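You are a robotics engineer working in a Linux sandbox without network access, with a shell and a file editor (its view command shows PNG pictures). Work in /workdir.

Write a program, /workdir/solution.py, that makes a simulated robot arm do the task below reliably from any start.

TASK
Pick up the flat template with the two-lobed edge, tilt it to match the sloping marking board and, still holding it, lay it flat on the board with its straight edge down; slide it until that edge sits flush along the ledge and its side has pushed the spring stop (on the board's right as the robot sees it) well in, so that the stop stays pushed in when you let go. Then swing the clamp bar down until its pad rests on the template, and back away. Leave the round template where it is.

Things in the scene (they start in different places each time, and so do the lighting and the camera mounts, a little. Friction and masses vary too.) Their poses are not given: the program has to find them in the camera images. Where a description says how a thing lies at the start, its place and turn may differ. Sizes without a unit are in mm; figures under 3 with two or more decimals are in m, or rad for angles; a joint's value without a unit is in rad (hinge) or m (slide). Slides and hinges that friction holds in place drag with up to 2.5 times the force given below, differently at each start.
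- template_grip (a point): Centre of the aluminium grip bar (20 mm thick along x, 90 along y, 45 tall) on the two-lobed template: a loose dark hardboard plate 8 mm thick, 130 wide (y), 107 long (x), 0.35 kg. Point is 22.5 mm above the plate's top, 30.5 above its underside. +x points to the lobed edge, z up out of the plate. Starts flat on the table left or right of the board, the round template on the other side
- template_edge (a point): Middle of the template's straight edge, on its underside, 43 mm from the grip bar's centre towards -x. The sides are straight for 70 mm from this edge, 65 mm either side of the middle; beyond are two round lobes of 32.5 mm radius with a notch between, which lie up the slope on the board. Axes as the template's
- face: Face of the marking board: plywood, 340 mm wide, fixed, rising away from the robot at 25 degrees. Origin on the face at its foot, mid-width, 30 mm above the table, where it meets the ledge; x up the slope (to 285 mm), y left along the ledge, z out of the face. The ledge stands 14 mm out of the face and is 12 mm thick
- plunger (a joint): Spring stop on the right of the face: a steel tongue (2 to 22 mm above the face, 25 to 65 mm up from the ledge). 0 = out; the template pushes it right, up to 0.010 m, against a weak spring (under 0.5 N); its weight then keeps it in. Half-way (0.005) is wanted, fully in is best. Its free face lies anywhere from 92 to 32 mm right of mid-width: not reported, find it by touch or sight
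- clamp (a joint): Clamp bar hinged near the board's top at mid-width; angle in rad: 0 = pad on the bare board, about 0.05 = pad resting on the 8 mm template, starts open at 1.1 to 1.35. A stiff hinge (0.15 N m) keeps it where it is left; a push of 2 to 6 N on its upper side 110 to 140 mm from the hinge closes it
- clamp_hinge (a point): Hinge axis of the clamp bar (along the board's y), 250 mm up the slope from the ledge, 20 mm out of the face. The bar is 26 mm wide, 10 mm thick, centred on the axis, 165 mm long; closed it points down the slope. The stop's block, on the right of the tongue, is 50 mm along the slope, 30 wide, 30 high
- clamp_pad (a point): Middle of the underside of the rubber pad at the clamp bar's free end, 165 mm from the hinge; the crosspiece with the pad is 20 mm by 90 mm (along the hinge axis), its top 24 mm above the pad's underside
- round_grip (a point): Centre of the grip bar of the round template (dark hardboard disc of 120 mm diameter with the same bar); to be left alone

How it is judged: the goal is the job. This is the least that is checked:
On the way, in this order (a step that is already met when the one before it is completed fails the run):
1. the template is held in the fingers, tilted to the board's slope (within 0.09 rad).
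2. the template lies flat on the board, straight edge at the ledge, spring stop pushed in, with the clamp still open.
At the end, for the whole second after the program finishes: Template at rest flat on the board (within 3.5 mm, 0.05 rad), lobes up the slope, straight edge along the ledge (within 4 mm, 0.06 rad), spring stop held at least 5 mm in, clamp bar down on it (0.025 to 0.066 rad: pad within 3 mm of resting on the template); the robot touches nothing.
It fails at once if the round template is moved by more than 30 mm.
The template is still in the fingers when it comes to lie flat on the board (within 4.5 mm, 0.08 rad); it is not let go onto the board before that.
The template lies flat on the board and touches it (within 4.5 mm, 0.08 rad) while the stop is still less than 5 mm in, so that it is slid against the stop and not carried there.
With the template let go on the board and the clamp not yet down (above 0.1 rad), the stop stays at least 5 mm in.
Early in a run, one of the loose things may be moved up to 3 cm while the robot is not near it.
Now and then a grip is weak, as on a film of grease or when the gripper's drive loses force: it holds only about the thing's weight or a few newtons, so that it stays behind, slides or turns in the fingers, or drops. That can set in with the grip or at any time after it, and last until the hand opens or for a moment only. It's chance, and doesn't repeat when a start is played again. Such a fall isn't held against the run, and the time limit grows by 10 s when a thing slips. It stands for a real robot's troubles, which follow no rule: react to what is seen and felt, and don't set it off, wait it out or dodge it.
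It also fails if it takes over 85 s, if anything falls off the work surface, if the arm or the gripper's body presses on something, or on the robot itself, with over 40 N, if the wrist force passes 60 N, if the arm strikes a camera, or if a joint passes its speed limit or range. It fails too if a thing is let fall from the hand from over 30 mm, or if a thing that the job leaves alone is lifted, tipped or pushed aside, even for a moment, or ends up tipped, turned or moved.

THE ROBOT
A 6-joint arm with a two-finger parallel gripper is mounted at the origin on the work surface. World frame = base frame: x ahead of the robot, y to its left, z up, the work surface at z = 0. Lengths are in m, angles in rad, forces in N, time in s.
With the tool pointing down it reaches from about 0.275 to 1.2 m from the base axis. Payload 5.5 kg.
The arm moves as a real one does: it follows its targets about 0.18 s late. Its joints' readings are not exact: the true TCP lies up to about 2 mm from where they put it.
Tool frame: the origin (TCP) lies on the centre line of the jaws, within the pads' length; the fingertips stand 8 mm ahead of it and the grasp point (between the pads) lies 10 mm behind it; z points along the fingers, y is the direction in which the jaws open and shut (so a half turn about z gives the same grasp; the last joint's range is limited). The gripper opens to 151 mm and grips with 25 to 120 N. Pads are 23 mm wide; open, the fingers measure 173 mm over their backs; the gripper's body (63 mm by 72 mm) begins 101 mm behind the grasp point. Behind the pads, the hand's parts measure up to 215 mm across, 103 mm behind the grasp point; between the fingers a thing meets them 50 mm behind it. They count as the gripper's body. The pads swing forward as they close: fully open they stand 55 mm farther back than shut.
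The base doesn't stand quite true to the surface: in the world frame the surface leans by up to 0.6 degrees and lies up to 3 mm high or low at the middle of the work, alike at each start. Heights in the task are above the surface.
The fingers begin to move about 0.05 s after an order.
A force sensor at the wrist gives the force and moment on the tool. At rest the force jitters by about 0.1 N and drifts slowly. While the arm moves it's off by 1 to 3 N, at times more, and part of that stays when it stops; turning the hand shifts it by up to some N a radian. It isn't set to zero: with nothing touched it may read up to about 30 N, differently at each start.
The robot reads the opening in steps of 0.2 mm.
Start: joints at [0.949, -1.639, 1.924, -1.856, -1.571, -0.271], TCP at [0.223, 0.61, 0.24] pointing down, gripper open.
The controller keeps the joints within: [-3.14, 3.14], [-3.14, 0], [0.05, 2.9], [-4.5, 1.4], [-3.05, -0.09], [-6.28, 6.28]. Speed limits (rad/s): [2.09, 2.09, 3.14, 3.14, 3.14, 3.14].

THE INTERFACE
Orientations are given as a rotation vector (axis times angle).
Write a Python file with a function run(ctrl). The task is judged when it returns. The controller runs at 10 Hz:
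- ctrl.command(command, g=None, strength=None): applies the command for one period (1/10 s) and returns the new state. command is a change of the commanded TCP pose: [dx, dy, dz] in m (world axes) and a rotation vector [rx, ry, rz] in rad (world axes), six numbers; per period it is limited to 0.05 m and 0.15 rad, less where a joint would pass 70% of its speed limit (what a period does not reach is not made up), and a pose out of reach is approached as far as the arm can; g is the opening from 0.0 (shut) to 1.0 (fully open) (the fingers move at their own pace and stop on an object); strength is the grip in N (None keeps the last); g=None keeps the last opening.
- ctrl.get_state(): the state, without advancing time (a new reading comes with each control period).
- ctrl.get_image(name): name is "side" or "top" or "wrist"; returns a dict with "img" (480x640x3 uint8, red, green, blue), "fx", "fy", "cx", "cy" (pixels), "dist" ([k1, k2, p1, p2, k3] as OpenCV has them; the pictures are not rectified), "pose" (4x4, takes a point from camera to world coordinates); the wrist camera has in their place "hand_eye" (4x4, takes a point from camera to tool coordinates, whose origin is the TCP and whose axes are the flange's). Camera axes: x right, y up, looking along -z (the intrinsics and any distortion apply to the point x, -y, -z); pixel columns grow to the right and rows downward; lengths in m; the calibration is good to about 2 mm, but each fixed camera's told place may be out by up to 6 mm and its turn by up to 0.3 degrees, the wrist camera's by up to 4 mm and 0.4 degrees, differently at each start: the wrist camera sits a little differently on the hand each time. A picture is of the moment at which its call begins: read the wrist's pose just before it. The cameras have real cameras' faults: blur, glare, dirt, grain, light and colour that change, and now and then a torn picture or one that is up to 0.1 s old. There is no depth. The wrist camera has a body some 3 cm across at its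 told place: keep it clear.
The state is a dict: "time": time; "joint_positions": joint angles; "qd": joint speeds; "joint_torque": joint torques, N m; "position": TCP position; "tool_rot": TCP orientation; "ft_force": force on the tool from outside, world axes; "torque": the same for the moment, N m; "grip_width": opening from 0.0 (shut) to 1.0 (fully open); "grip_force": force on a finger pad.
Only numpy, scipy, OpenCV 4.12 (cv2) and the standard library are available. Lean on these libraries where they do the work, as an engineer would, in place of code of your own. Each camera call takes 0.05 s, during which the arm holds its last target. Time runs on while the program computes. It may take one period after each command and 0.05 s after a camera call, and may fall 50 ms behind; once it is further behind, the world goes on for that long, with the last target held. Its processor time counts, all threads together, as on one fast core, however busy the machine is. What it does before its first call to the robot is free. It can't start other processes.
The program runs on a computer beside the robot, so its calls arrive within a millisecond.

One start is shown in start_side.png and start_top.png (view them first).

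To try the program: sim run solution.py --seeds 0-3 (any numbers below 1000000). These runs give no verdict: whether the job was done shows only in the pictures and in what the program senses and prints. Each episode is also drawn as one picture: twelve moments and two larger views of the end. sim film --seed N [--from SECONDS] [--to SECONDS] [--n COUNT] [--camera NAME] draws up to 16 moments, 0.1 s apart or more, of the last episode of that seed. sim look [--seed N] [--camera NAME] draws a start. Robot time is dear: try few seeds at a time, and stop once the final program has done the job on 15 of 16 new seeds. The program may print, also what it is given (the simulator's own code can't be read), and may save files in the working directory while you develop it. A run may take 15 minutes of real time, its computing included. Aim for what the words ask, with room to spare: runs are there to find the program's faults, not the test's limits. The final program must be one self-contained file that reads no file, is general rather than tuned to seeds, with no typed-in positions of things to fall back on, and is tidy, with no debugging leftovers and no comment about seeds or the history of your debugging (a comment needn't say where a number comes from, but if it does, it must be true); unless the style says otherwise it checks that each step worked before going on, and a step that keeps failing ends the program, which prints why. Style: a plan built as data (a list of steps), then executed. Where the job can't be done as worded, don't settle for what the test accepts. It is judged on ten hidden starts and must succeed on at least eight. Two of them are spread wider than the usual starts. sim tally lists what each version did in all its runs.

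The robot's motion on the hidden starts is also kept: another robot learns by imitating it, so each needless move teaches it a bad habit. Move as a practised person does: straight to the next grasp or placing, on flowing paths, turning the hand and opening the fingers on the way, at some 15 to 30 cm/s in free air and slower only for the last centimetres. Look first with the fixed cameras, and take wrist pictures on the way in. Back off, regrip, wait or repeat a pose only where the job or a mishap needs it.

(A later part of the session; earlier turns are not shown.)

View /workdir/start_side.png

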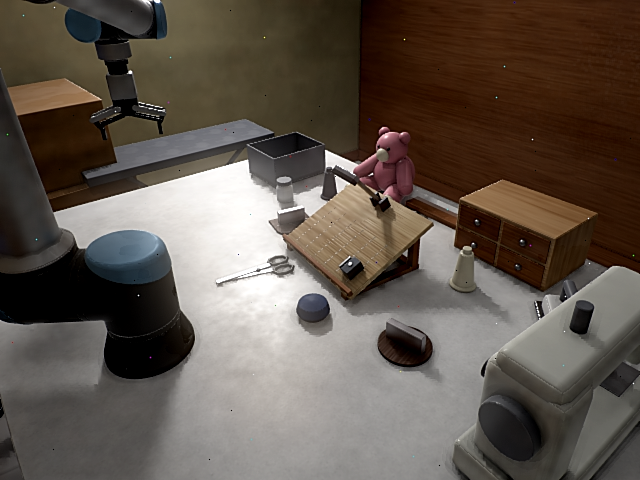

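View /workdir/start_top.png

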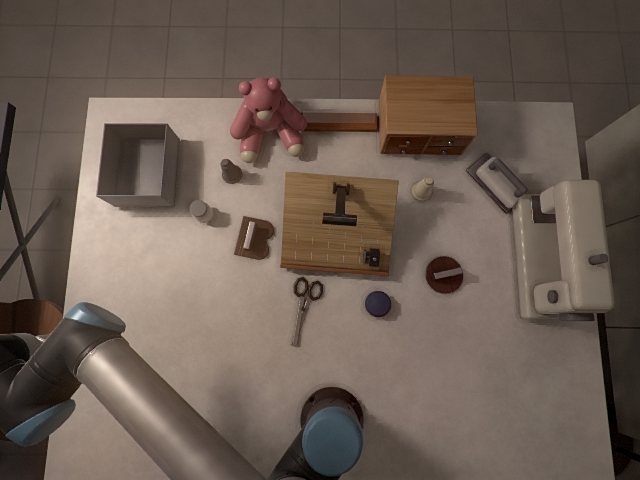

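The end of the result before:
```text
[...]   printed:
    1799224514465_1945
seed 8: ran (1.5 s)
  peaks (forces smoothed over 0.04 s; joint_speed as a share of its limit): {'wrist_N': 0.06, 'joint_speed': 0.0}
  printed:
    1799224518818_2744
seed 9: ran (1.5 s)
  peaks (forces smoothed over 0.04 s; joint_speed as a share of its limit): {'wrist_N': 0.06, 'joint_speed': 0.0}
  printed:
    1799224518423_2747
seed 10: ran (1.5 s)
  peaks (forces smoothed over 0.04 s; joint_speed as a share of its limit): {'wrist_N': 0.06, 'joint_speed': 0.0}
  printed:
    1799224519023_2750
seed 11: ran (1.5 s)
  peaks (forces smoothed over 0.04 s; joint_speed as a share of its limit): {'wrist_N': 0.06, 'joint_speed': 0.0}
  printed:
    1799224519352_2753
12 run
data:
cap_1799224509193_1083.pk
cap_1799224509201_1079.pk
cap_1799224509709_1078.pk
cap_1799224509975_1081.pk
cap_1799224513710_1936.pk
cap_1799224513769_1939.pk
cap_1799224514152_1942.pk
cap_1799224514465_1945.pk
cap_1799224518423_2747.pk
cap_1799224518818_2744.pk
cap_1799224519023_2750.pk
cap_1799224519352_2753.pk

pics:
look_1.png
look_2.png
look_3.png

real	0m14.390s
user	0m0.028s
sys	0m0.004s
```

```bash
cd /workdir/data; i=0; for k in 1078 1083 1079 1081 1936 1939 1942 1945 2744 2747 2750 2753; do mv cap_*_$k.pk s$i.pk; i=$((i+1)); done; cd ..
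cat > dev/view.py <<'E'
import pickle,cv2,numpy as np
ims=[]
for i in range(12):
    d=pickle.load(open(f'data/s{i}.pk','rb'))
    im=d['top']['img'][120:340,170:510,::-1]
    ims.append(cv2.resize(im,None,fx=2,fy=2,interpolation=cv2.INTER_CUBIC))
    print(i,d['top']['pose'][:3,3].round(3),d['side']['pose'][:3,3].round(3),d['wrist']['hand_eye'][:3,3].round(4),d['state']['joint_positions'].round(2))
for k in range(2):
  cv2.imwrite(f'pics/m{k}.png',np.vstack([np.hstack(ims[6*k+2*r:6*k+2*r+2]) for r in range(3)]))
E
python3 dev/view.py
```

View /workdir/pics/m0.png

View /workdir/pics/m1.png

```text
0 [ 0.296 -0.004  1.366] [-0.187 -0.916  0.74 ] [ 0.0849 -0.0147 -0.2145] [ 0.95 -1.64  1.92 -1.86 -1.57 -0.27]
1 [0.278 0.007 1.387] [-0.188 -0.902  0.754] [ 0.0849 -0.0147 -0.2145] [ 0.95 -1.64  1.92 -1.86 -1.57 -0.27]
2 [0.29  0.024 1.393] [-0.191 -0.898  0.776] [ 0.0849 -0.0147 -0.2145] [ 0.95 -1.64  1.92 -1.86 -1.57 -0.27]
3 [0.303 0.007 1.393] [-0.208 -0.892  0.741] [ 0.0849 -0.0147 -0.2145] [ 0.95 -1.64  1.92 -1.86 -1.57 -0.27]
4 [ 0.279 -0.006  1.391] [-0.172 -0.929  0.769] [ 0.0849 -0.0147 -0.2145] [ 0.95 -1.64  1.92 -1.86 -1.57 -0.27]
5 [0.288 0.019 1.378] [-0.204 -0.905  0.76 ] [ 0.0849 -0.0147 -0.2145] [ 0.95 -1.64  1.92 -1.86 -1.57 -0.27]
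6 [ 0.315 -0.007  1.381] [-0.187 -0.916  0.753] [ 0.0849 -0.0147 -0.2145] [ 0.95 -1.64  1.92 -1.86 -1.57 -0.27]
7 [ 0.275 -0.003  1.371] [-0.206 -0.921  0.76 ] [ 0.0849 -0.0147 -0.2145] [ 0.95 -1.64  1.92 -1.86 -1.57 -0.27]
8 [0.31  0.015 1.383] [-0.172 -0.915  0.778] [ 0.0849 -0.0147 -0.2145] [ 0.95 -1.64  1.92 -1.86 -1.57 -0.27]
9 [0.289 0.006 1.392] [-0.174 -0.9    0.762] [ 0.0849 -0.0147 -0.2145] [ 0.95 -1.64  1.92 -1.86 -1.57 -0.27]
10 [ 0.315 -0.003  1.397] [-0.17  -0.898  0.779] [ 0.0849 -0.0147 -0.2145] [ 0.95 -1.64  1.92 -1.86 -1.57 -0.27]
11 [ 0.285 -0.002  1.398] [-0.18  -0.919  0.782] [ 0.0849 -0.0147 -0.2145] [ 0.95 -1.64  1.92 -1.86 -1.57 -0.27]
```

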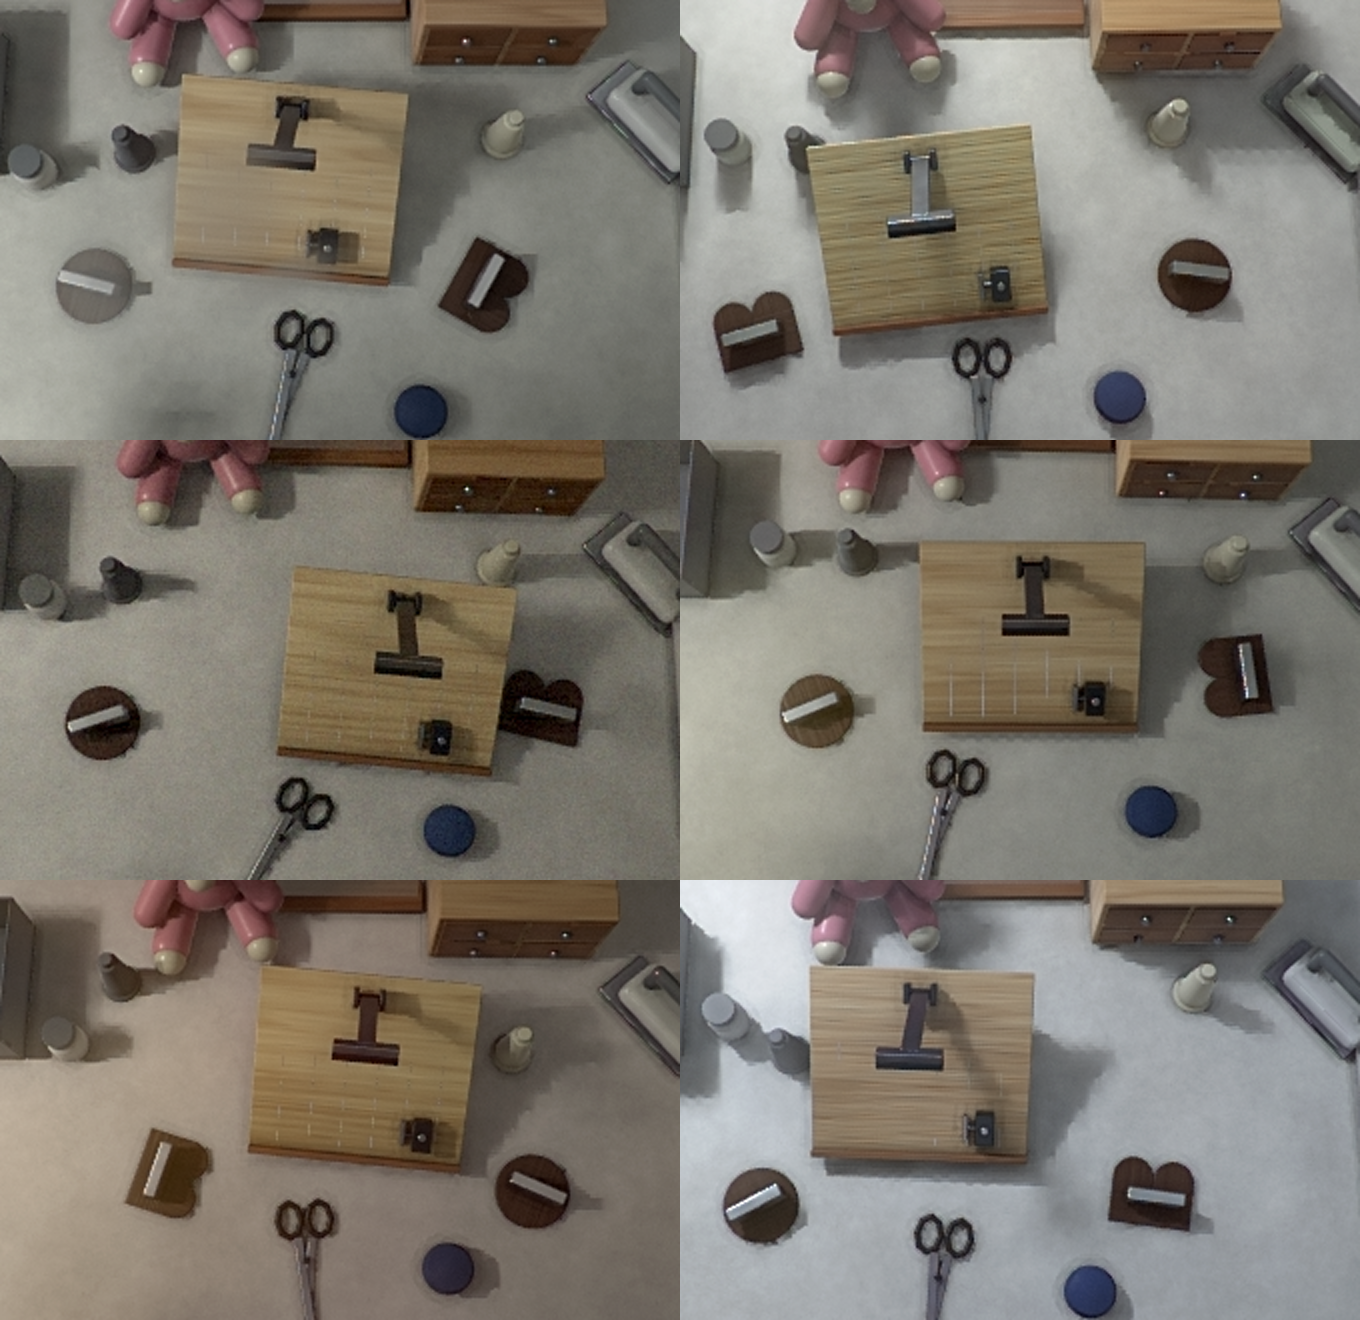

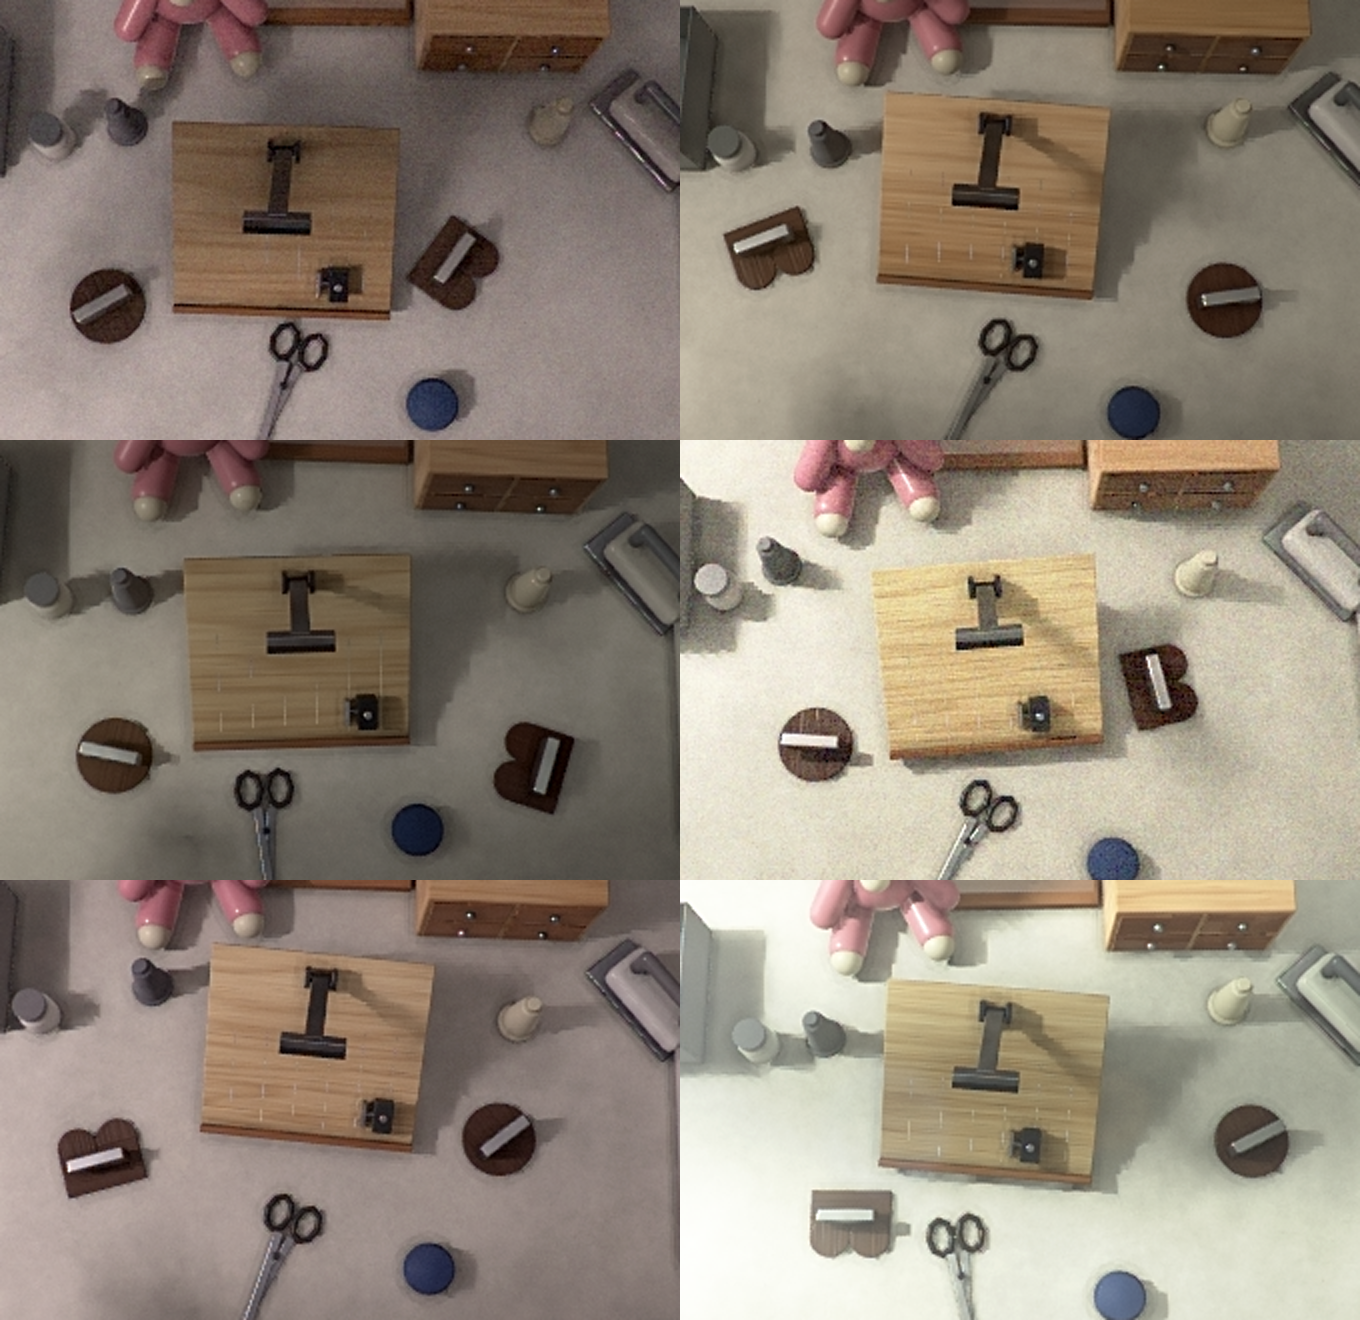

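```bash
cd /workdir; cat > dev/view2.py <<'E'
import pickle,cv2,numpy as np
ims=[]
for i in (3,7):
    d=pickle.load(open(f'data/s{i}.pk','rb'))
    ims.append(np.hstack([cv2.resize(d['top']['img'][155:295,255:420,::-1],None,fx=4,fy=4,interpolation=cv2.INTER_CUBIC),cv2.resize(d['side']['img'][150:337,245:465,::-1],(660,560),interpolation=cv2.INTER_CUBIC)]))
cv2.imwrite('pics/m0.png',np.vstack(ims))
E
python3 dev/view2.py
```

View /workdir/pics/m0.png

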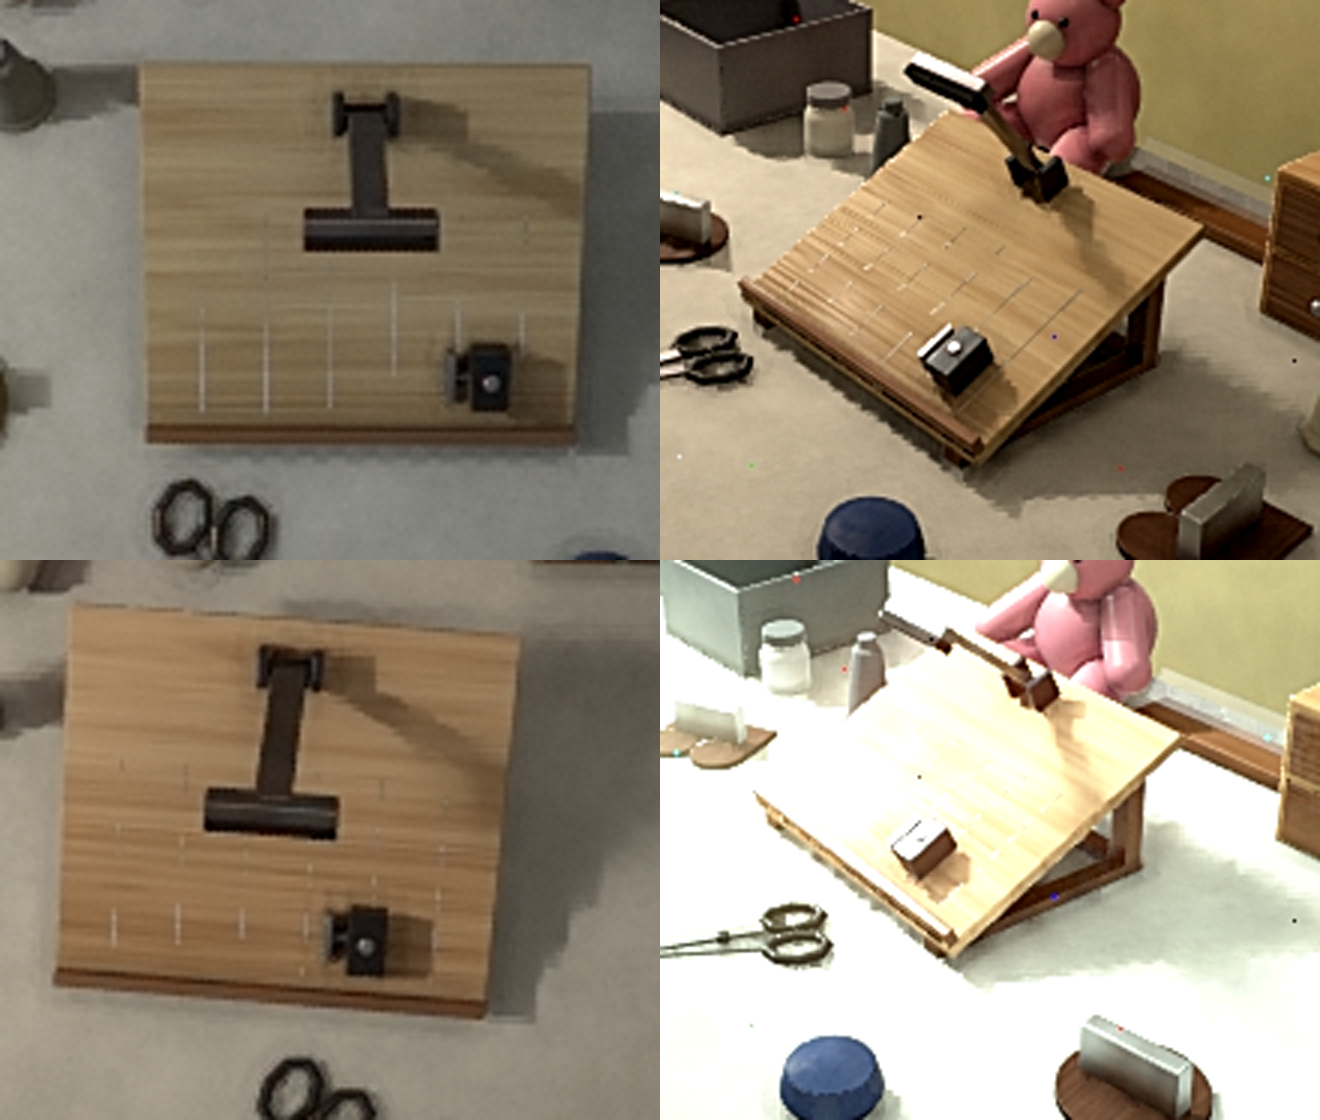

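```bash
cd /workdir; cat > dev/vis.py <<'E'
import cv2
import numpy as np
from scipy.optimize import least_squares
from scipy.spatial.transform import Rotation
cv2.setNumThreads(1)
MM = 1e-3
SLOPE = np.radians(25)

def pose(xyz=(0, 0, 0), rotvec=(0, 0, 0)):
    T = np.eye(4)
    T[:3, :3] = cv2.Rodrigues(np.asarray(rotvec, float))[0]
    T[:3, 3] = xyz
    return T
def planar(x, y, yaw):
    return pose((x, y, 0), (0, 0, yaw))
def apply(T, p):
    return np.asarray(p) @ T[:3, :3].T + T[:3, 3]
inv=np.linalg.inv

def sample(corners, step, closed=True):
    c = np.asarray(corners, float)
    if closed: c = np.vstack([c, c[:1]])
    d = np.diff(c, axis=0); L = np.linalg.norm(d, axis=1); s = np.r_[0, np.cumsum(L)]
    at = np.arange(step / 2, s[-1], step)
    i = np.searchsorted(s, at) - 1
    t = d[i] / L[i, None]
    return c[i] + t * (at - s[i])[:, None], t

class Prism:
    def __init__(self, corners, low, high, step):
        self.xy, self.tangent = sample(np.array(corners) * MM, step * MM)
        self.normal = self.tangent @ [[0, -1], [1, 0]]
        self.low, self.high = low * MM, high * MM
    def edges(self, eye):
        facing = np.sum((eye[:2] - self.xy) * self.normal, axis=1) > 0
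        return np.c_[self.xy, np.where(facing, self.low, self.high)], np.c_[self.tangent, 0 * facing]
def rect(x0, x1, y0, y1):
    return [(x0, y0), (x1, y0), (x1, y1), (x0, y1)]
arc = np.linspace(-np.pi / 2, np.pi / 2, 25)
lobe = np.c_[31.5 + 32.5 * np.cos(arc), 32.5 * np.sin(arc)]
PLATE = Prism([(-43, -65), *(lobe - (0, 32.5)), *(lobe + (0, 32.5))[1:], (-43, 65)], 0, 8, 4)
BAR = Prism(rect(-10, 10, -45, 45), 53, 53, 4)
FACE = Prism(rect(-12, 285, -170, 170), 0, 0, 10)
class Face(Prism):
    def edges(self, eye):
        p,t=Prism.edges(self,eye)
        p[p[:,0]<0,2]=.014
        return p,t
FACE = Face(rect(-12, 285, -170, 170), -12, 0, 10)
BLOCK = Prism(rect(20, 70, -30, 0), 0, 30, 3)
CROSS = Prism(rect(-175, -155, -45, 45), -20, 4, 4)
ARM = Prism(rect(-155, -20, -13, 13), -5, 5, 6)
def board_pose(x, y, yaw):
    return planar(x, y, yaw) @ pose((0, 0, .03), (0, -SLOPE, 0))
def clamp_pose(board, a):
    return board @ pose((.25, 0, .02), (0, a, 0))

WOOD = np.float32([2, 0, -2]); DARKWOOD = np.float32([.6, -1, -.6]); STEEL = np.float32([-1.5, -.7, 1.2]); DARK=np.float32([-.33,-.34,-.33])

class View:
    def __init__(self, shot, tool=None):
        K = np.array([[shot['fx'], 0, shot['cx']], [0, shot['fy'], shot['cy']], [0, 0, 1]])
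        cam = shot['pose'] if tool is None else tool @ shot['hand_eye']
        self.eye = cam[:3, 3]
        self.P = K @ inv(cam @ np.diag([1, -1, -1, 1]))[:3]
        self.img = cv2.undistort(shot['img'], K, np.asarray(shot['dist'], float))
        self.log = cv2.log(cv2.GaussianBlur(self.img.astype(np.float32), (0, 0), .7) + 12)
    def project(self, p):
        q = p @ self.P[:, :3].T + self.P[:, 3]
        return q[..., :2] / q[..., 2:]
    def outline(self, shape, T):
        p, t = shape.edges(apply(inv(T), self.eye))
        uv = self.project(apply(T, p))
        d = self.project(apply(T, p + t * MM)) - uv
        d /= np.linalg.norm(d, axis=1, keepdims=True)
        return p, uv, d @ [[0, 1], [-1, 0]]
    def steps(self, uv, n, reach, colour):
        s = np.arange(-reach - 1, reach + 1.01, .5)
        t = n @ [[0, 1], [-1, 0]]
        prof = 0
        for k in (-1, 0, 1):
            m = ((uv + k * t)[:, None] + s[:, None] * n[:, None]).astype(np.float32)
            prof = prof + cv2.remap(self.log, m, None, cv2.INTER_LINEAR, borderMode=cv2.BORDER_REPLICATE) @ colour / 3
        return s[2:-2], prof[:, :-4] - prof[:, 4:]
    def support(self, shape, T, colour):
        _, uv, n = self.outline(shape, T)
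        return np.tanh(self.steps(uv, n, .5, colour)[1].max(axis=1) / .25).mean()

def sweep(view, plane, extent, outlines, colour, res, count):
    x0, x1, y0, y1 = extent
    H = view.P @ plane[:, [0, 1, 3]] @ [[res, 0, x0], [0, res, y0], [0, 0, 1]]
    flat = cv2.warpPerspective(view.log @ colour, H, (int((x1 - x0) / res), int((y1 - y0) / res)), flags=cv2.INTER_LINEAR | cv2.WARP_INVERSE_MAP, borderMode=cv2.BORDER_REPLICATE)
    g = np.dstack(np.gradient(cv2.GaussianBlur(flat, (0, 0), .8))[::-1])
    g /= np.linalg.norm(g, axis=2, keepdims=True) + .06
    r = int(max(np.abs(xy).max() for xy, _ in outlines) / res) + 2
    scores = []
    for xy, n in outlines:
        k = np.zeros((2 * r + 1, 2 * r + 1, 2), np.float32)
        c = np.rint(xy / res).astype(int) + r
        np.add.at(k, (c[:, 1], c[:, 0]), -n / len(n))
        scores.append(cv2.matchTemplate(g, k, cv2.TM_CCORR))
    scores = np.array(scores); best = scores.max(axis=0); out = []
    for _ in range(count):
        _, v, _, (i, j) = cv2.minMaxLoc(best)
        out.append((x0 + (i + r) * res, y0 + (j + r) * res, scores[:, j, i].argmax(), v))
        cv2.circle(best, (i, j), int(.02 / res), -1, -1)
    return out

def fit(views, parts, place, x, reaches):
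    x = np.array(x, float)
    for reach in reaches:
        T = place(x); dT = [place(x + 1e-4 * e) for e in np.eye(len(x))]
        J, b = [], []
        for v in views:
            for shape, colour in parts:
                p, uv, n = v.outline(shape, T)
                s, step = v.steps(uv, n, reach, colour)
                i = (step * np.exp(-.5 * (s / reach) ** 2)).argmax(axis=1)
                near = np.maximum(step - .6 * step[np.arange(len(i)), i][:, None], 0) * (np.abs(s - s[i, None]) <= 1.5)
                ok = step[np.arange(len(i)), i] > .08
                off = (near @ s)[ok] / near.sum(axis=1)[ok]
                J.append(np.array([np.sum((v.project(apply(D, p)) - uv) * n, axis=1)[ok] / 1e-4 for D in dT]).T); b.append(off)
        J, b = np.vstack(J), np.concatenate(b)
        if len(b) < 12: break
        x += least_squares(lambda d: J @ d - b, 0 * x, jac=lambda d: J.copy(), loss='cauchy', f_scale=max(.4, reach / 5), x_scale='jac', max_nfev=8).x
    return x

def find_board(top):
    yaws = np.arange(-.5, .501, .04)
    plane = pose((0, 0, .09)); outl = []
    for a in yaws:
        T = board_pose(.5, 0, a)
        p, _ = FACE.edges(apply(inv(T), top.eye)); p = apply(T, p)
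        xy = (top.eye + (p - top.eye) * ((.09 - top.eye[2]) / (p[:, 2] - top.eye[2]))[:, None])[:, :2]
        outl.append((xy - apply(T, (.14, 0, 0))[:2], FACE.normal @ planar(0, 0, a)[:2, :2].T))
    res = []
    for x, y, k, v in sweep(top, plane, (.1, 1.15, -.65, .65), outl, WOOD, .006, 3):
        a = yaws[k]; r = .14 * np.cos(SLOPE)
        q = fit([top], [(FACE, WOOD)], lambda q: board_pose(*q), (x - r * np.cos(a), y - r * np.sin(a), a), (5, 3, 2))
        res.append((top.support(FACE, board_pose(*q), WOOD), q, v))
    return sorted(res, key=lambda r: -r[0])

def find_template(view, plane, extent, colour=DARKWOOD):
    yaws = np.arange(-np.pi, np.pi, np.pi / 24)
    outl = [(PLATE.xy @ R.T, PLATE.normal @ R.T) for R in (planar(0, 0, a)[:2, :2] for a in yaws)]
    res = []
    for x, y, k, v in sweep(view, plane @ pose((0, 0, .006)), extent, outl, colour, .004, 4):
        q = fit([view], [(PLATE, colour)], lambda q: plane @ planar(*q), (x, y, yaws[k]), (3, 2, 2))
        res.append((view.support(PLATE, plane @ planar(*q), colour), q, v))
    return sorted(res, key=lambda r: -r[0])
def draw(im, v, shape, T, col, k=1, o=(0,0)):
    for p in v.outline(shape, T)[1]:
        cv2.circle(im, tuple(np.rint(((p-o)+.5) * k-.5).astype(int)), 1, col, -1)
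E
cat > dev/t1.py <<'E'
import pickle,time,sys; sys.path.insert(0,'dev')
from vis import *
np.set_printoptions(precision=3,suppress=True)
ims=[]
for i in range(12):
    d=pickle.load(open(f'data/s{i}.pk','rb'))
    t0=time.time();top=View(d['top']);side=View(d['side']);t1=time.time()
    b=find_board(top);t2=time.time()
    B=board_pose(*b[0][1])
    t=find_template(top,np.eye(4),(.15,.9,-.7,.7));t3=time.time()
    ys=np.arange(-.14,-.035,.001); sc=[top.support(BLOCK,B@pose((0,y,0)),STEEL) for y in ys]
    an=np.arange(1,1.5,.01); sa=[top.support(CROSS,clamp_pose(B,a),STEEL) for a in an]
    y=ys[np.argmax(sc)];a=an[np.argmax(sa)]
    T=planar(*t[0][1])
    print(i,b[0][1],np.array([x[0] for x in b]),t[0][1],np.array([x[0] for x in t]),np.array([x[2] for x in t]),'rel',(inv(planar(*b[0][1]))@T)[:2,3],np.array([y,max(sc),a,max(sa)]),np.array([t1-t0,t2-t1,t3-t2,time.time()-t3]))
    o=(170,120)
    im=cv2.resize(top.img[120:340,170:510,::-1],None,fx=2,fy=2,interpolation=cv2.INTER_CUBIC)
    for s,P in ((FACE,B),(PLATE,T),(BAR,T),(BLOCK,B@pose((0,y,0))),(CROSS,clamp_pose(B,a))): draw(im,top,s,P,(0,255,0),2,o)
    ims.append(im)
for k in range(2):
  cv2.imwrite(f'pics/m{k}.png',np.vstack([np.hstack(ims[6*k+2*r:6*k+2*r+2]) for r in range(3)]))
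E
python3 dev/t1.py
```

View /workdir/pics/m0.png

```text
0 [ 0.509  0.056 -0.098] [0.783 0.782 0.339] [ 0.482 -0.259 -2.105] [0.965 0.851 0.471 0.438] [0.815 0.657 0.482 0.455] rel [ 0.004 -0.316] [-0.055  0.798  1.32   0.847] [0.014 0.074 0.202 0.018]
1 [0.431 0.108 0.096] [0.851 0.851 0.851] [0.404 0.406 0.261] [0.959 0.846 0.599 0.586] [0.785 0.636 0.533 0.556] rel [0.002 0.299] [-0.084  0.968  1.24   0.718] [0.009 0.073 0.201 0.018]
2 [ 0.435 -0.109 -0.081] [0.796 0.796 0.796] [ 0.513 -0.367 -0.199] [0.97  0.877 0.643 0.552] [0.817 0.678 0.581 0.544] rel [ 0.098 -0.252] [-0.067  0.978  1.24   0.883] [0.007 0.071 0.2   0.018]
3 [ 0.461 -0.027  0.02 ] [0.889 0.889 0.889] [ 0.549 -0.369  1.699] [0.964 0.802 0.589 0.525] [0.806 0.632 0.538 0.482] rel [ 0.08  -0.344] [-0.086  0.941  1.28   0.891] [0.007 0.07  0.207 0.019]
4 [ 0.498 -0.038 -0.092] [0.875 0.875 0.875] [ 0.467  0.271 -1.862] [0.932 0.803 0.558 0.507] [0.762 0.642 0.535 0.525] rel [-0.06   0.305] [-0.088  0.879  1.25   0.894] [0.008 0.071 0.201 0.018]
5 [ 0.491  0.126 -0.05 ] [0.831 0.831 0.831] [ 0.413 -0.242 -0.143] [0.966 0.866 0.584 0.536] [0.816 0.68  0.552 0.507] rel [-0.06  -0.371] [-0.087  0.897  1.17   0.91 ] [0.007 0.071 0.202 0.018]
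6 [ 0.446  0.052 -0.016] [0.912 0.912 0.912] [ 0.525 -0.216 -2.202] [0.962 0.855 0.547 0.52 ] [0.803 0.643 0.564 0.521] rel [ 0.083 -0.267] [-0.071  0.928  1.17   0.917] [0.007 0.071 0.203 0.018]
7 [ 0.482  0.043 -0.049] [0.892 0.892 0.892] [ 0.537  0.399 -2.743] [0.953 0.789 0.564 0.537] [0.78  0.629 0.53  0.555] rel [0.037 0.358] [-0.056  0.922  1.09   0.91 ] [0.007 0.071 0.199 0.018]
8 [0.456 0.013 0.054] [0.86  0.86  0.859] [ 0.418 -0.367  1.288] [0.982 0.82  0.573 0.536] [0.846 0.674 0.549 0.524] rel [-0.058 -0.377] [-0.087  0.958  1.27   0.871] [0.007 0.07  0.21  0.018]
9 [0.461 0.011 0.054] [0.813 0.813 0.813] [ 0.547 -0.247 -1.377] [0.974 0.89  0.572 0.571] [0.808 0.683 0.53  0.504] rel [ 0.072 -0.262] [-0.054  0.956  1.33   0.875] [0.008 0.072 0.199 0.018]
10 [ 0.504  0.013 -0.077] [0.83 0.83 0.83] [0.45  0.345 0.293] [0.948 0.846 0.561 0.555] [0.764 0.651 0.528 0.552] rel [-0.079  0.327] [-0.103  0.908  1.13   0.919] [0.007 0.071 0.197 0.018]
11 [ 0.471  0.044 -0.093] [0.794 0.794 0.794] [ 0.392  0.263 -3.158] [0.857 0.743 0.582 0.536] [0.676 0.505 0.523 0.489] rel [-0.098  0.21 ] [-0.054  0.871  1.16   0.875] [0.007 0.071 0.201 0.018]
```

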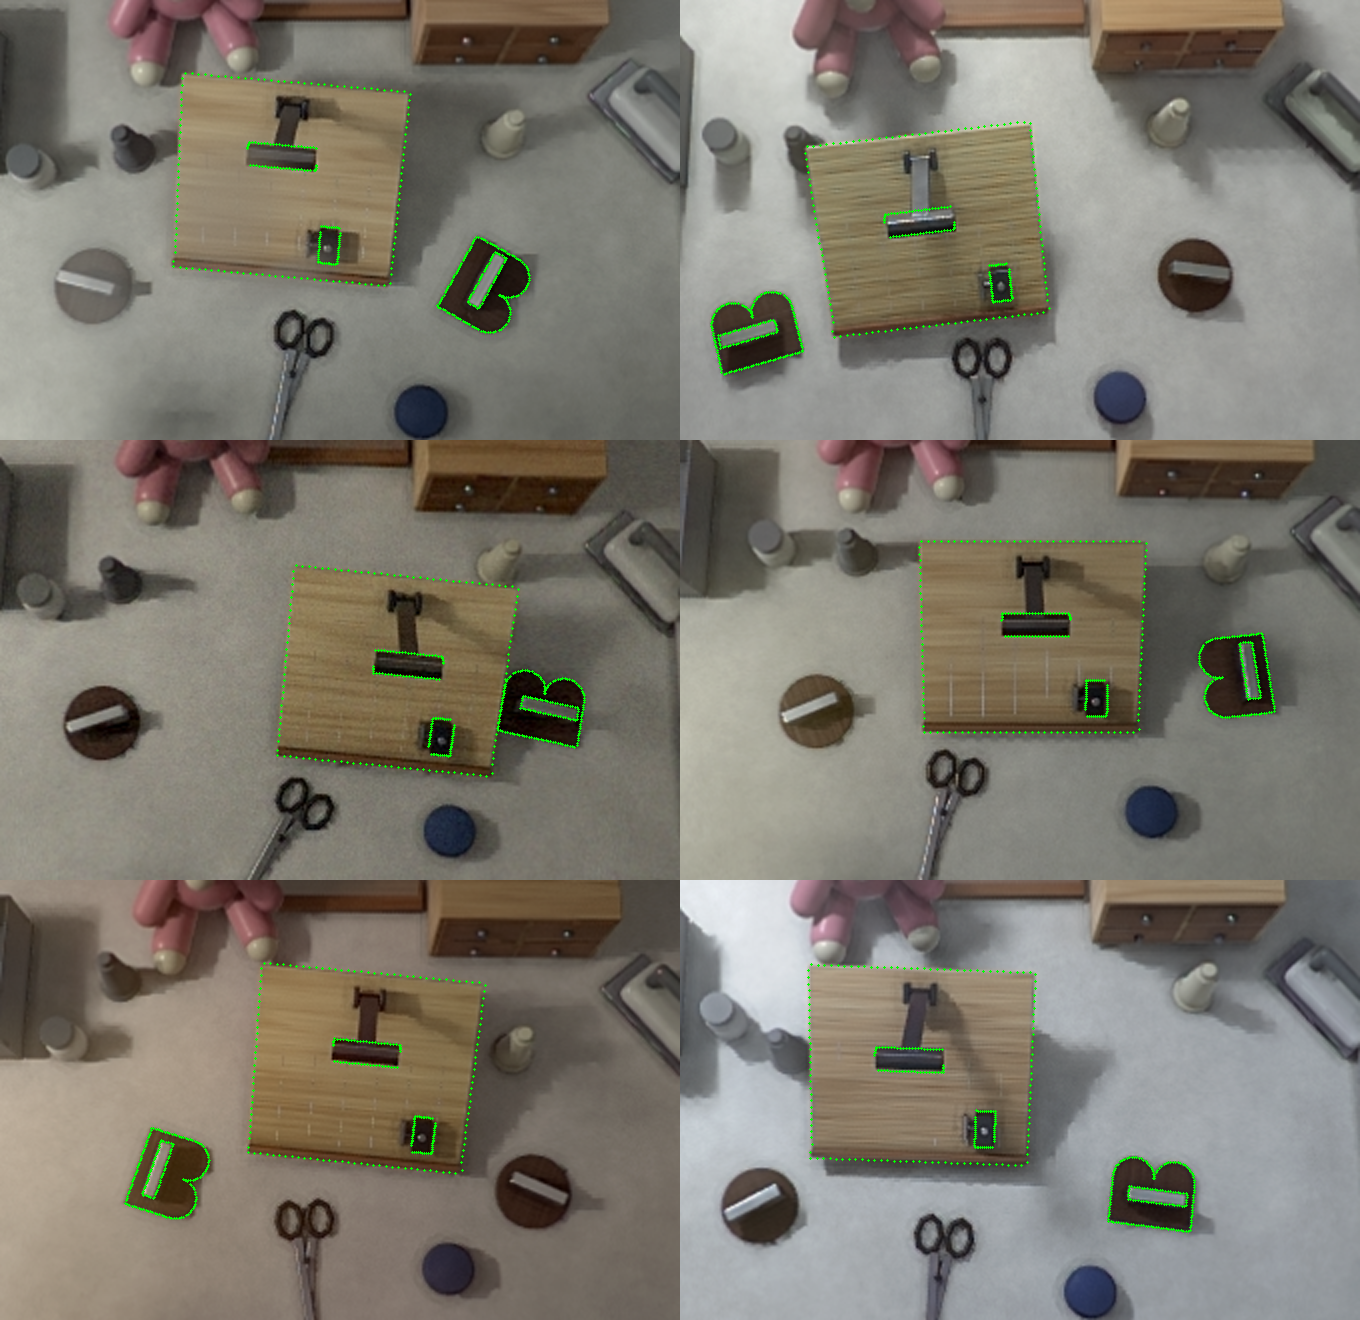

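```bash
cd /workdir; cat > dev/explore.py <<'E'
import sys,pickle; sys.path.insert(0,'/workdir/dev')
from vis import *
np.set_printoptions(precision=4,suppress=True,linewidth=200)
def run(ctrl):
    shots={}; S={'s':ctrl.get_state()}
    def tool(): return pose(S['s']['position'],S['s']['tool_rot'])
    S['T']=tool()
    def step(T,g=None,st=None):
        S['s']=ctrl.command([*(T[:3,3]-S['T'][:3,3]),*cv2.Rodrigues(T[:3,:3]@S['T'][:3,:3].T)[0].ravel()],g,st); S['T']=T
    def go(T,g=None,v=.25,wait=3):
        A=S['T']; r=cv2.Rodrigues(T[:3,:3]@A[:3,:3].T)[0].ravel(); d=T[:3,3]-A[:3,3]
        n=int(max(np.linalg.norm(d)/v,np.linalg.norm(r)/.9)*13)+2
        for k in range(1,n+1):
            u=.5-.5*np.cos(np.pi*k/n); M=pose((0,0,0),r*u)@A; M[:3,3]=A[:3,3]+d*u; step(M,g)
        for k in range(wait): step(T)
        print('go err',tool()[:3,3]-T[:3,3],'F',S['s']['ft_force'],'q',S['s']['joint_positions'].round(2))
    def snap(n): shots[n]=(ctrl.get_image('wrist'),tool(),S['s'],ctrl.get_image('side'),ctrl.get_image('top'))
    top=View(ctrl.get_image('top')); B=board_pose(*find_board(top)[0][1]); T=planar(*find_template(top,np.eye(4),(.15,.9,-.7,.7))[0][1])
    ys=np.arange(-.14,-.035,.001); y=ys[np.argmax([top.support(BLOCK,B@pose((0,y,0)),STEEL) for y in ys])]
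    G=pose((0,0,.026),(0,0,-np.pi/2))@pose((0,0,0),(np.pi,0,0))
    up=lambda z:pose((0,0,z))
    go(T@up(.2)@G,.4);snap('h200'); go(T@up(.12)@G);snap('h120'); go(T@up(.06)@G);snap('h60')
    v=View(*shots['h120'][:2]); q=fit([v],[(PLATE,DARKWOOD)],lambda q:T@planar(*q),(0,0,0),(14,6,3));print(q);T=T@planar(*q)
    go(T@G,v=.1);snap('h0')
    for k in range(9):
        step(S['T'],0,60);print(S['s']['grip_width']*151,S['s']['grip_force'],S['s']['ft_force'])
    snap('closed')
    go(T@up(.13)@G);snap('lifted')
    P=B@pose((.043+.018,y+.02+.065+.022,0))
    go(P@up(.07)@G);snap('hover');go(P@up(.014)@G);snap('low')
    def touch(d,sp,n,lim):
        f0=S['s']['ft_force'];m0=S['s']['torque'];w=B[:3,:3]@d
        for k in range(n):
            step(pose(w*sp*.1)@S['T']);f=(S['s']['ft_force']-f0)@B[:3,:3]
            print('%.1f'%S['s']['time'],(apply(inv(B),S['T'][:3,3])*1e3).round(2),(apply(inv(B),S['s']['position'])*1e3).round(2),f.round(1),((S['s']['torque']-m0)@B[:3,:3]).round(2))
            if -f@d>lim:break
        for k in range(4):
            step(S['T']);print('  hold',(apply(inv(B),S['s']['position'])*1e3).round(2),((S['s']['ft_force']-f0)@B[:3,:3]).round(1))
        for k in range(12):
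            step(pose(-w*.0003)@S['T']);f=(S['s']['ft_force']-f0)@B[:3,:3];print('  back',(apply(inv(B),S['s']['position'])*1e3).round(2),f.round(1))
            if -f@d<4:break
    touch(np.array([0,0,-1.]),.007,45,6);snap('board')
    touch(np.array([-1.,0,0]),.008,50,7);snap('ledge')
    touch(np.array([0,-1.,0]),.01,60,9);snap('stop')
    for k in range(6):step(S['T'],.33);print(S['s']['grip_width']*151)
    snap('open')
    go(pose(B[:3,2]*.06)@S['T']);snap('up60')
    go(pose(B[:3,2]*.08)@S['T'],0);snap('up140')
    pickle.dump((shots,B,T,y),open('/workdir/data/explore.pk','wb'))
E
sim run dev/explore.py --seeds 3
```

```text
seed 3: ran (28.44 s, 0.29 s of it while the program computed)
  peaks (forces smoothed over 0.04 s; joint_speed as a share of its limit): {'wrist_N': 49.05, 'joint_speed': 0.36}
  printed:
    go err [-0.0001  0.0001 -0.    ] F [ 7.0559 -0.6544  0.1028] q [-0.86 -1.61  1.93 -1.88 -1.57 -0.99]
    go err [-0.      0.0001  0.0008] F [ 6.8733 -0.936   0.0727] q [-0.86 -1.56  2.02 -2.03 -1.57 -0.99]
    go err [-0.      0.      0.0008] F [ 6.8292 -0.9032  0.3586] q [-0.86 -1.5   2.09 -2.15 -1.57 -0.99]
    [-0.007   0.0022  0.0023]
    go err [-0.      0.0001  0.0003] F [ 6.8605 -0.944   0.1712] q [-0.87 -1.43  2.14 -2.28 -1.57 -1.  ]
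    54.13570291777189 0.0 [ 6.9266 -0.9017  0.0746]
    37.994323607427056 0.0 [ 6.9947 -0.8421  0.2744]
    22.101273209549074 0.0 [ 7.0798 -0.8352  0.4635]
    17.87968169761273 61.83793544769287 [ 6.9198 -0.6058  5.1378]
    17.87968169761273 61.84010624885559 [ 6.7742 -0.5724  5.2194]
    17.87968169761273 61.8400239944458 [ 7.1644 -0.6268  5.0653]
    17.87968169761273 61.84042811393738 [ 6.8044 -0.5796  4.9141]
    17.87968169761273 61.84006333351135 [ 6.8633 -0.622   4.9595]
    17.87968169761273 61.840267181396484 [ 6.9501 -0.4446  5.3643]
    go err [-0.0001  0.0001 -0.0012] F [ 6.8241 -0.9016 -3.6349] q [-0.87 -1.56  2.01 -2.02 -1.57 -1.  ]
    go err [-0.0003 -0.0001 -0.0006] F [ 5.7349 -1.5055 -4.1154] q [-0.62 -2.26  2.62 -2.28 -1.31  0.97]
    go err [-0.0004 -0.0003  0.0012] F [ 1.3493 -0.9329  6.6519] q [-0.57 -2.1   2.66 -2.5  -1.33  1.02]
    15.9 [61.  21.  39.3] [61.29 20.65 40.26] [-0.3 -0.3  0.1] [-0.01  0.12 -0.02]
    16.0 [61.  21.  38.6] [61.27 20.62 39.85] [-0.6 -0.4  0.7] [-0.03  0.13 -0.02]
    16.1 [61.  21.  37.9] [61.32 20.63 39.29] [-0.7 -0.3  0.8] [-0.03  0.1  -0.02]
    16.2 [61.  21.  37.2] [61.26 20.64 38.6 ] [-0.2 -0.2  0.3] [-0.03  0.07 -0.01]
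    16.3 [61.  21.  36.5] [61.34 20.63 37.95] [-0.5 -0.4  0.1] [-0.06  0.07 -0.02]
    16.4 [61.  21.  35.8] [61.31 20.62 37.25] [-0.4  0.   0.2] [ 0. -0. -0.]
    16.5 [61.  21.  35.1] [61.33 20.61 36.55] [-0.3 -0.1  0.5] [ 0.05  0.   -0.04]
    16.6 [61.  21.  34.4] [61.3  20.64 35.83] [-0.7  0.2  0.3] [ 0.04 -0.01 -0.01]
    16.7 [61.  21.  33.7] [61.5  20.52 35.28] [-5.8  1.5 18.7] [ 0.63  2.05 -0.1 ]
      hold [62.08 20.21 35.03] [-8.5  2.6 32.3]
      hold [62.51 19.99 34.96] [-9.5  3.1 37.1]
      hold [62.7  19.91 34.96] [-10.    3.   39.7]
      hold [62.71 19.91 34.92] [-10.1   3.1  39.4]
      back [62.71 19.92 34.93] [-9.5  2.6 38.3]
      back [62.67 19.9  35.03] [-6.1  1.3 29.1]
      back [62.56 20.   35.13] [-1.8 -0.6 17. ]
      back [62.43 20.09 35.28] [ 1.4 -1.2  7.1]
      back [62.16 20.35 35.38] [ 2.3 -0.3  2.4]
    17.9 [60.2 21.  35.2] [61.57 20.64 35.52] [-0.2  0.3 -3.8] [0.26 0.19 0.04]
    18.0 [59.4 21.  35.2] [61.04 20.68 35.48] [-0.2  0.6 -4.3] [0.3  0.18 0.03]
    18.1 [58.6 21.  35.2] [60.43 20.77 35.49] [ 0.   1.6 -4.2] [0.78 0.13 0.06]
    18.2 [57.8 21.  35.2] [59.66 20.78 35.48] [ 0.   1.  -4.6] [0.76 0.2  0.06]
    18.3 [57.  21.  35.2] [58.88 20.78 35.48] [ 0.5  1.8 -4.3] [0.78 0.07 0.05]
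    18.4 [56.2 21.  35.2] [58.11 20.76 35.49] [ 0.1  1.1 -4.3] [0.79 0.06 0.08]
    18.5 [55.4 21.  35.2] [57.29 20.79 35.49] [-0.2  1.1 -4.3] [0.78 0.31 0.04]
    18.6 [54.6 21.  35.2] [56.53 20.75 35.51] [-0.1  1.5 -4.4] [0.78 0.17 0.07]
    18.7 [53.8 21.  35.2] [55.69 20.78 35.48] [-0.2  1.8 -4.4] [0.79 0.04 0.1 ]
    18.8 [53.  21.  35.2] [54.92 20.76 35.51] [-0.3  1.8 -4.4] [0.77 0.2  0.06]
    18.9 [52.2 21.  35.2] [54.14 20.79 35.5 ] [ 0.2  1.7 -4.3] [0.78 0.02 0.1 ]
    19.0 [51.4 21.  35.2] [53.37 20.74 35.54] [-0.1  1.5 -4.3] [0.76 0.15 0.07]
    19.1 [50.6 21.  35.2] [52.51 20.75 35.5 ] [ 0.   1.6 -4.3] [ 0.78 -0.01  0.09]
    19.2 [49.8 21.  35.2] [51.75 20.75 35.51] [-0.5  1.5 -4.2] [0.77 0.1  0.08]
    19.3 [49.  21.  35.2] [50.93 20.76 35.49] [-0.5  1.2 -4. ] [0.76 0.21 0.06]
    19.4 [48.2 21.  35.2] [50.15 20.76 35.52] [ 0.1  1.3 -4.2] [ 0.78 -0.04  0.1 ]
    19.5 [47.4 21.  35.2] [49.29 20.77 35.48] [-0.3  1.3 -4. ] [0.79 0.06 0.1 ]
    19.6 [46.6 21.  35.2] [48.51 20.75 35.49] [ 0.4  1.5 -4.1] [ 0.78 -0.05  0.1 ]
    19.7 [45.8 21.  35.2] [47.78 20.73 35.53] [ 0.1  1.5 -3.9] [0.77 0.11 0.07]
    19.8 [45.  21.  35.2] [46.97 20.71 35.54] [ 0.2  1.2 -4. ] [0.78 0.03 0.1 ]
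    19.9 [44.2 21.  35.2] [46.2  20.73 35.54] [ 0.2  1.5 -3.7] [0.78 0.06 0.08]
    20.0 [43.4 21.  35.2] [45.36 20.76 35.52] [-0.   2.  -3.9] [0.78 0.02 0.11]
    20.1 [42.6 21.  35.2] [44.55 20.73 35.52] [-0.3  1.7 -3.7] [0.74 0.04 0.09]
    20.2 [41.8 21.  35.2] [43.78 20.73 35.54] [-0.2  1.5 -3.8] [0.77 0.02 0.1 ]
    20.3 [41.  21.  35.2] [43.18 20.7  35.62] [ 2.3  1.7 -4.8] [ 0.83 -1.13  0.09]
    20.4 [40.2 21.  35.2] [42.89 20.63 35.84] [ 6.2  1.6 -6.2] [ 0.99 -2.74  0.1 ]
    20.5 [39.4 21.  35.2] [42.59 20.54 36.06] [10.3  1.9 -7.4] [ 1.14 -4.31  0.11]
      hold [42.43 20.45 36.31] [13.6  2.2 -8.6]
      hold [42.35 20.38 36.46] [14.8  2.1 -9.2]
      hold [42.29 20.37 36.5 ] [15.3  2.1 -9.5]
      hold [42.28 20.4  36.52] [15.5  2.1 -9.5]
      back [42.26 20.39 36.5 ] [15.2  2.3 -9.2]
      back [42.32 20.41 36.48] [14.1  2.5 -8.4]
      back [42.4  20.44 36.4 ] [13.1  3.1 -7.9]
      back [42.55 20.45 36.35] [11.5  2.5 -6.9]
      back [42.64 20.47 36.26] [10.4  2.4 -6.4]
      back [42.75 20.52 36.17] [ 9.   2.4 -5.8]
      back [42.82 20.56 36.08] [ 7.3  2.2 -5.3]
      back [42.94 20.54 36.01] [ 6.1  2.1 -4.9]
      back [42.99 20.57 35.9 ] [ 4.8  1.9 -4.7]
      back [43.1  20.64 35.81] [ 3.5  1.6 -4.8]
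    22.1 [42.4 20.  35.2] [43.21 20.59 35.65] [-2.   0.7  0.5] [ 0.2   0.66 -0.02]
    22.2 [42.4 19.  35.2] [43.24 20.23 35.63] [-2.   2.3  1. ] [ 0.73  0.67 -0.  ]
    22.3 [42.4 18.  35.2] [43.16 19.6  35.56] [-2.   4.3  2.3] [ 1.22  0.69 -0.07]
    22.4 [42.4 17.  35.2] [43.23 18.66 35.58] [-2.3  4.2  2.8] [ 1.29  0.8  -0.09]
    22.5 [42.4 16.  35.2] [43.24 17.66 35.6 ] [-2.5  4.5  3.9] [ 1.36  0.93 -0.1 ]
    22.6 [42.4 15.  35.2] [43.2  16.67 35.58] [-2.7  4.6  4.5] [ 1.41  1.05 -0.1 ]
    22.7 [42.4 14.  35.2] [43.23 15.66 35.6 ] [-2.7  3.7  5.1] [ 1.    1.21 -0.09]
    22.8 [42.4 13.  35.2] [43.24 14.65 35.61] [-3.7  5.6  6.6] [ 1.63  1.42 -0.12]
    22.9 [42.4 12.  35.2] [43.24 13.7  35.62] [-4.4  9.9 10.8] [ 3.23  1.78 -0.08]
      hold [43.19 13.47 35.5 ] [-6.3 19.5 19.5]
      hold [43.24 13.37 35.48] [-7.2 23.5 24. ]
      hold [43.2  13.31 35.45] [-7.4 25.  24.8]
      hold [43.22 13.31 35.44] [-7.4 25.4 25.4]
      back [43.24 13.3  35.46] [-7.1 25.1 25.2]
      back [43.23 13.39 35.47] [-6.9 23.4 23.2]
      back [43.21 13.47 35.48] [-6.1 20.4 19.7]
      back [43.17 13.54 35.48] [-5.4 16.9 16.2]
      back [43.2  13.56 35.52] [-5.2 13.4 13.8]
      back [43.15 13.67 35.54] [-4.8 10.6 11.8]
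      back [43.19 13.78 35.57] [-4.7  7.6  9.7]
      back [43.19 13.88 35.61] [-4.6  4.9  7.7]
      back [43.13 14.04 35.61] [-4.4  3.1  6.4]
    24.33623342175067
    40.229283819628655
    49.66578249336871
    49.914111405835556
    49.914111405835556
    49.914111405835556
    go err [ 0.0005 -0.0001 -0.0007] F [ 6.3059 -1.415   0.0249] q [-0.68 -2.32  2.64 -2.24 -1.29  0.92]
    go err [ 0.0005 -0.0001 -0.0007] F [ 6.6877 -1.2467  0.2878] q [-0.79 -2.5   2.54 -1.93 -1.26  0.81]
seed 3 drawn, picture: /workdir/pics/film_13_3.png
1 run
```

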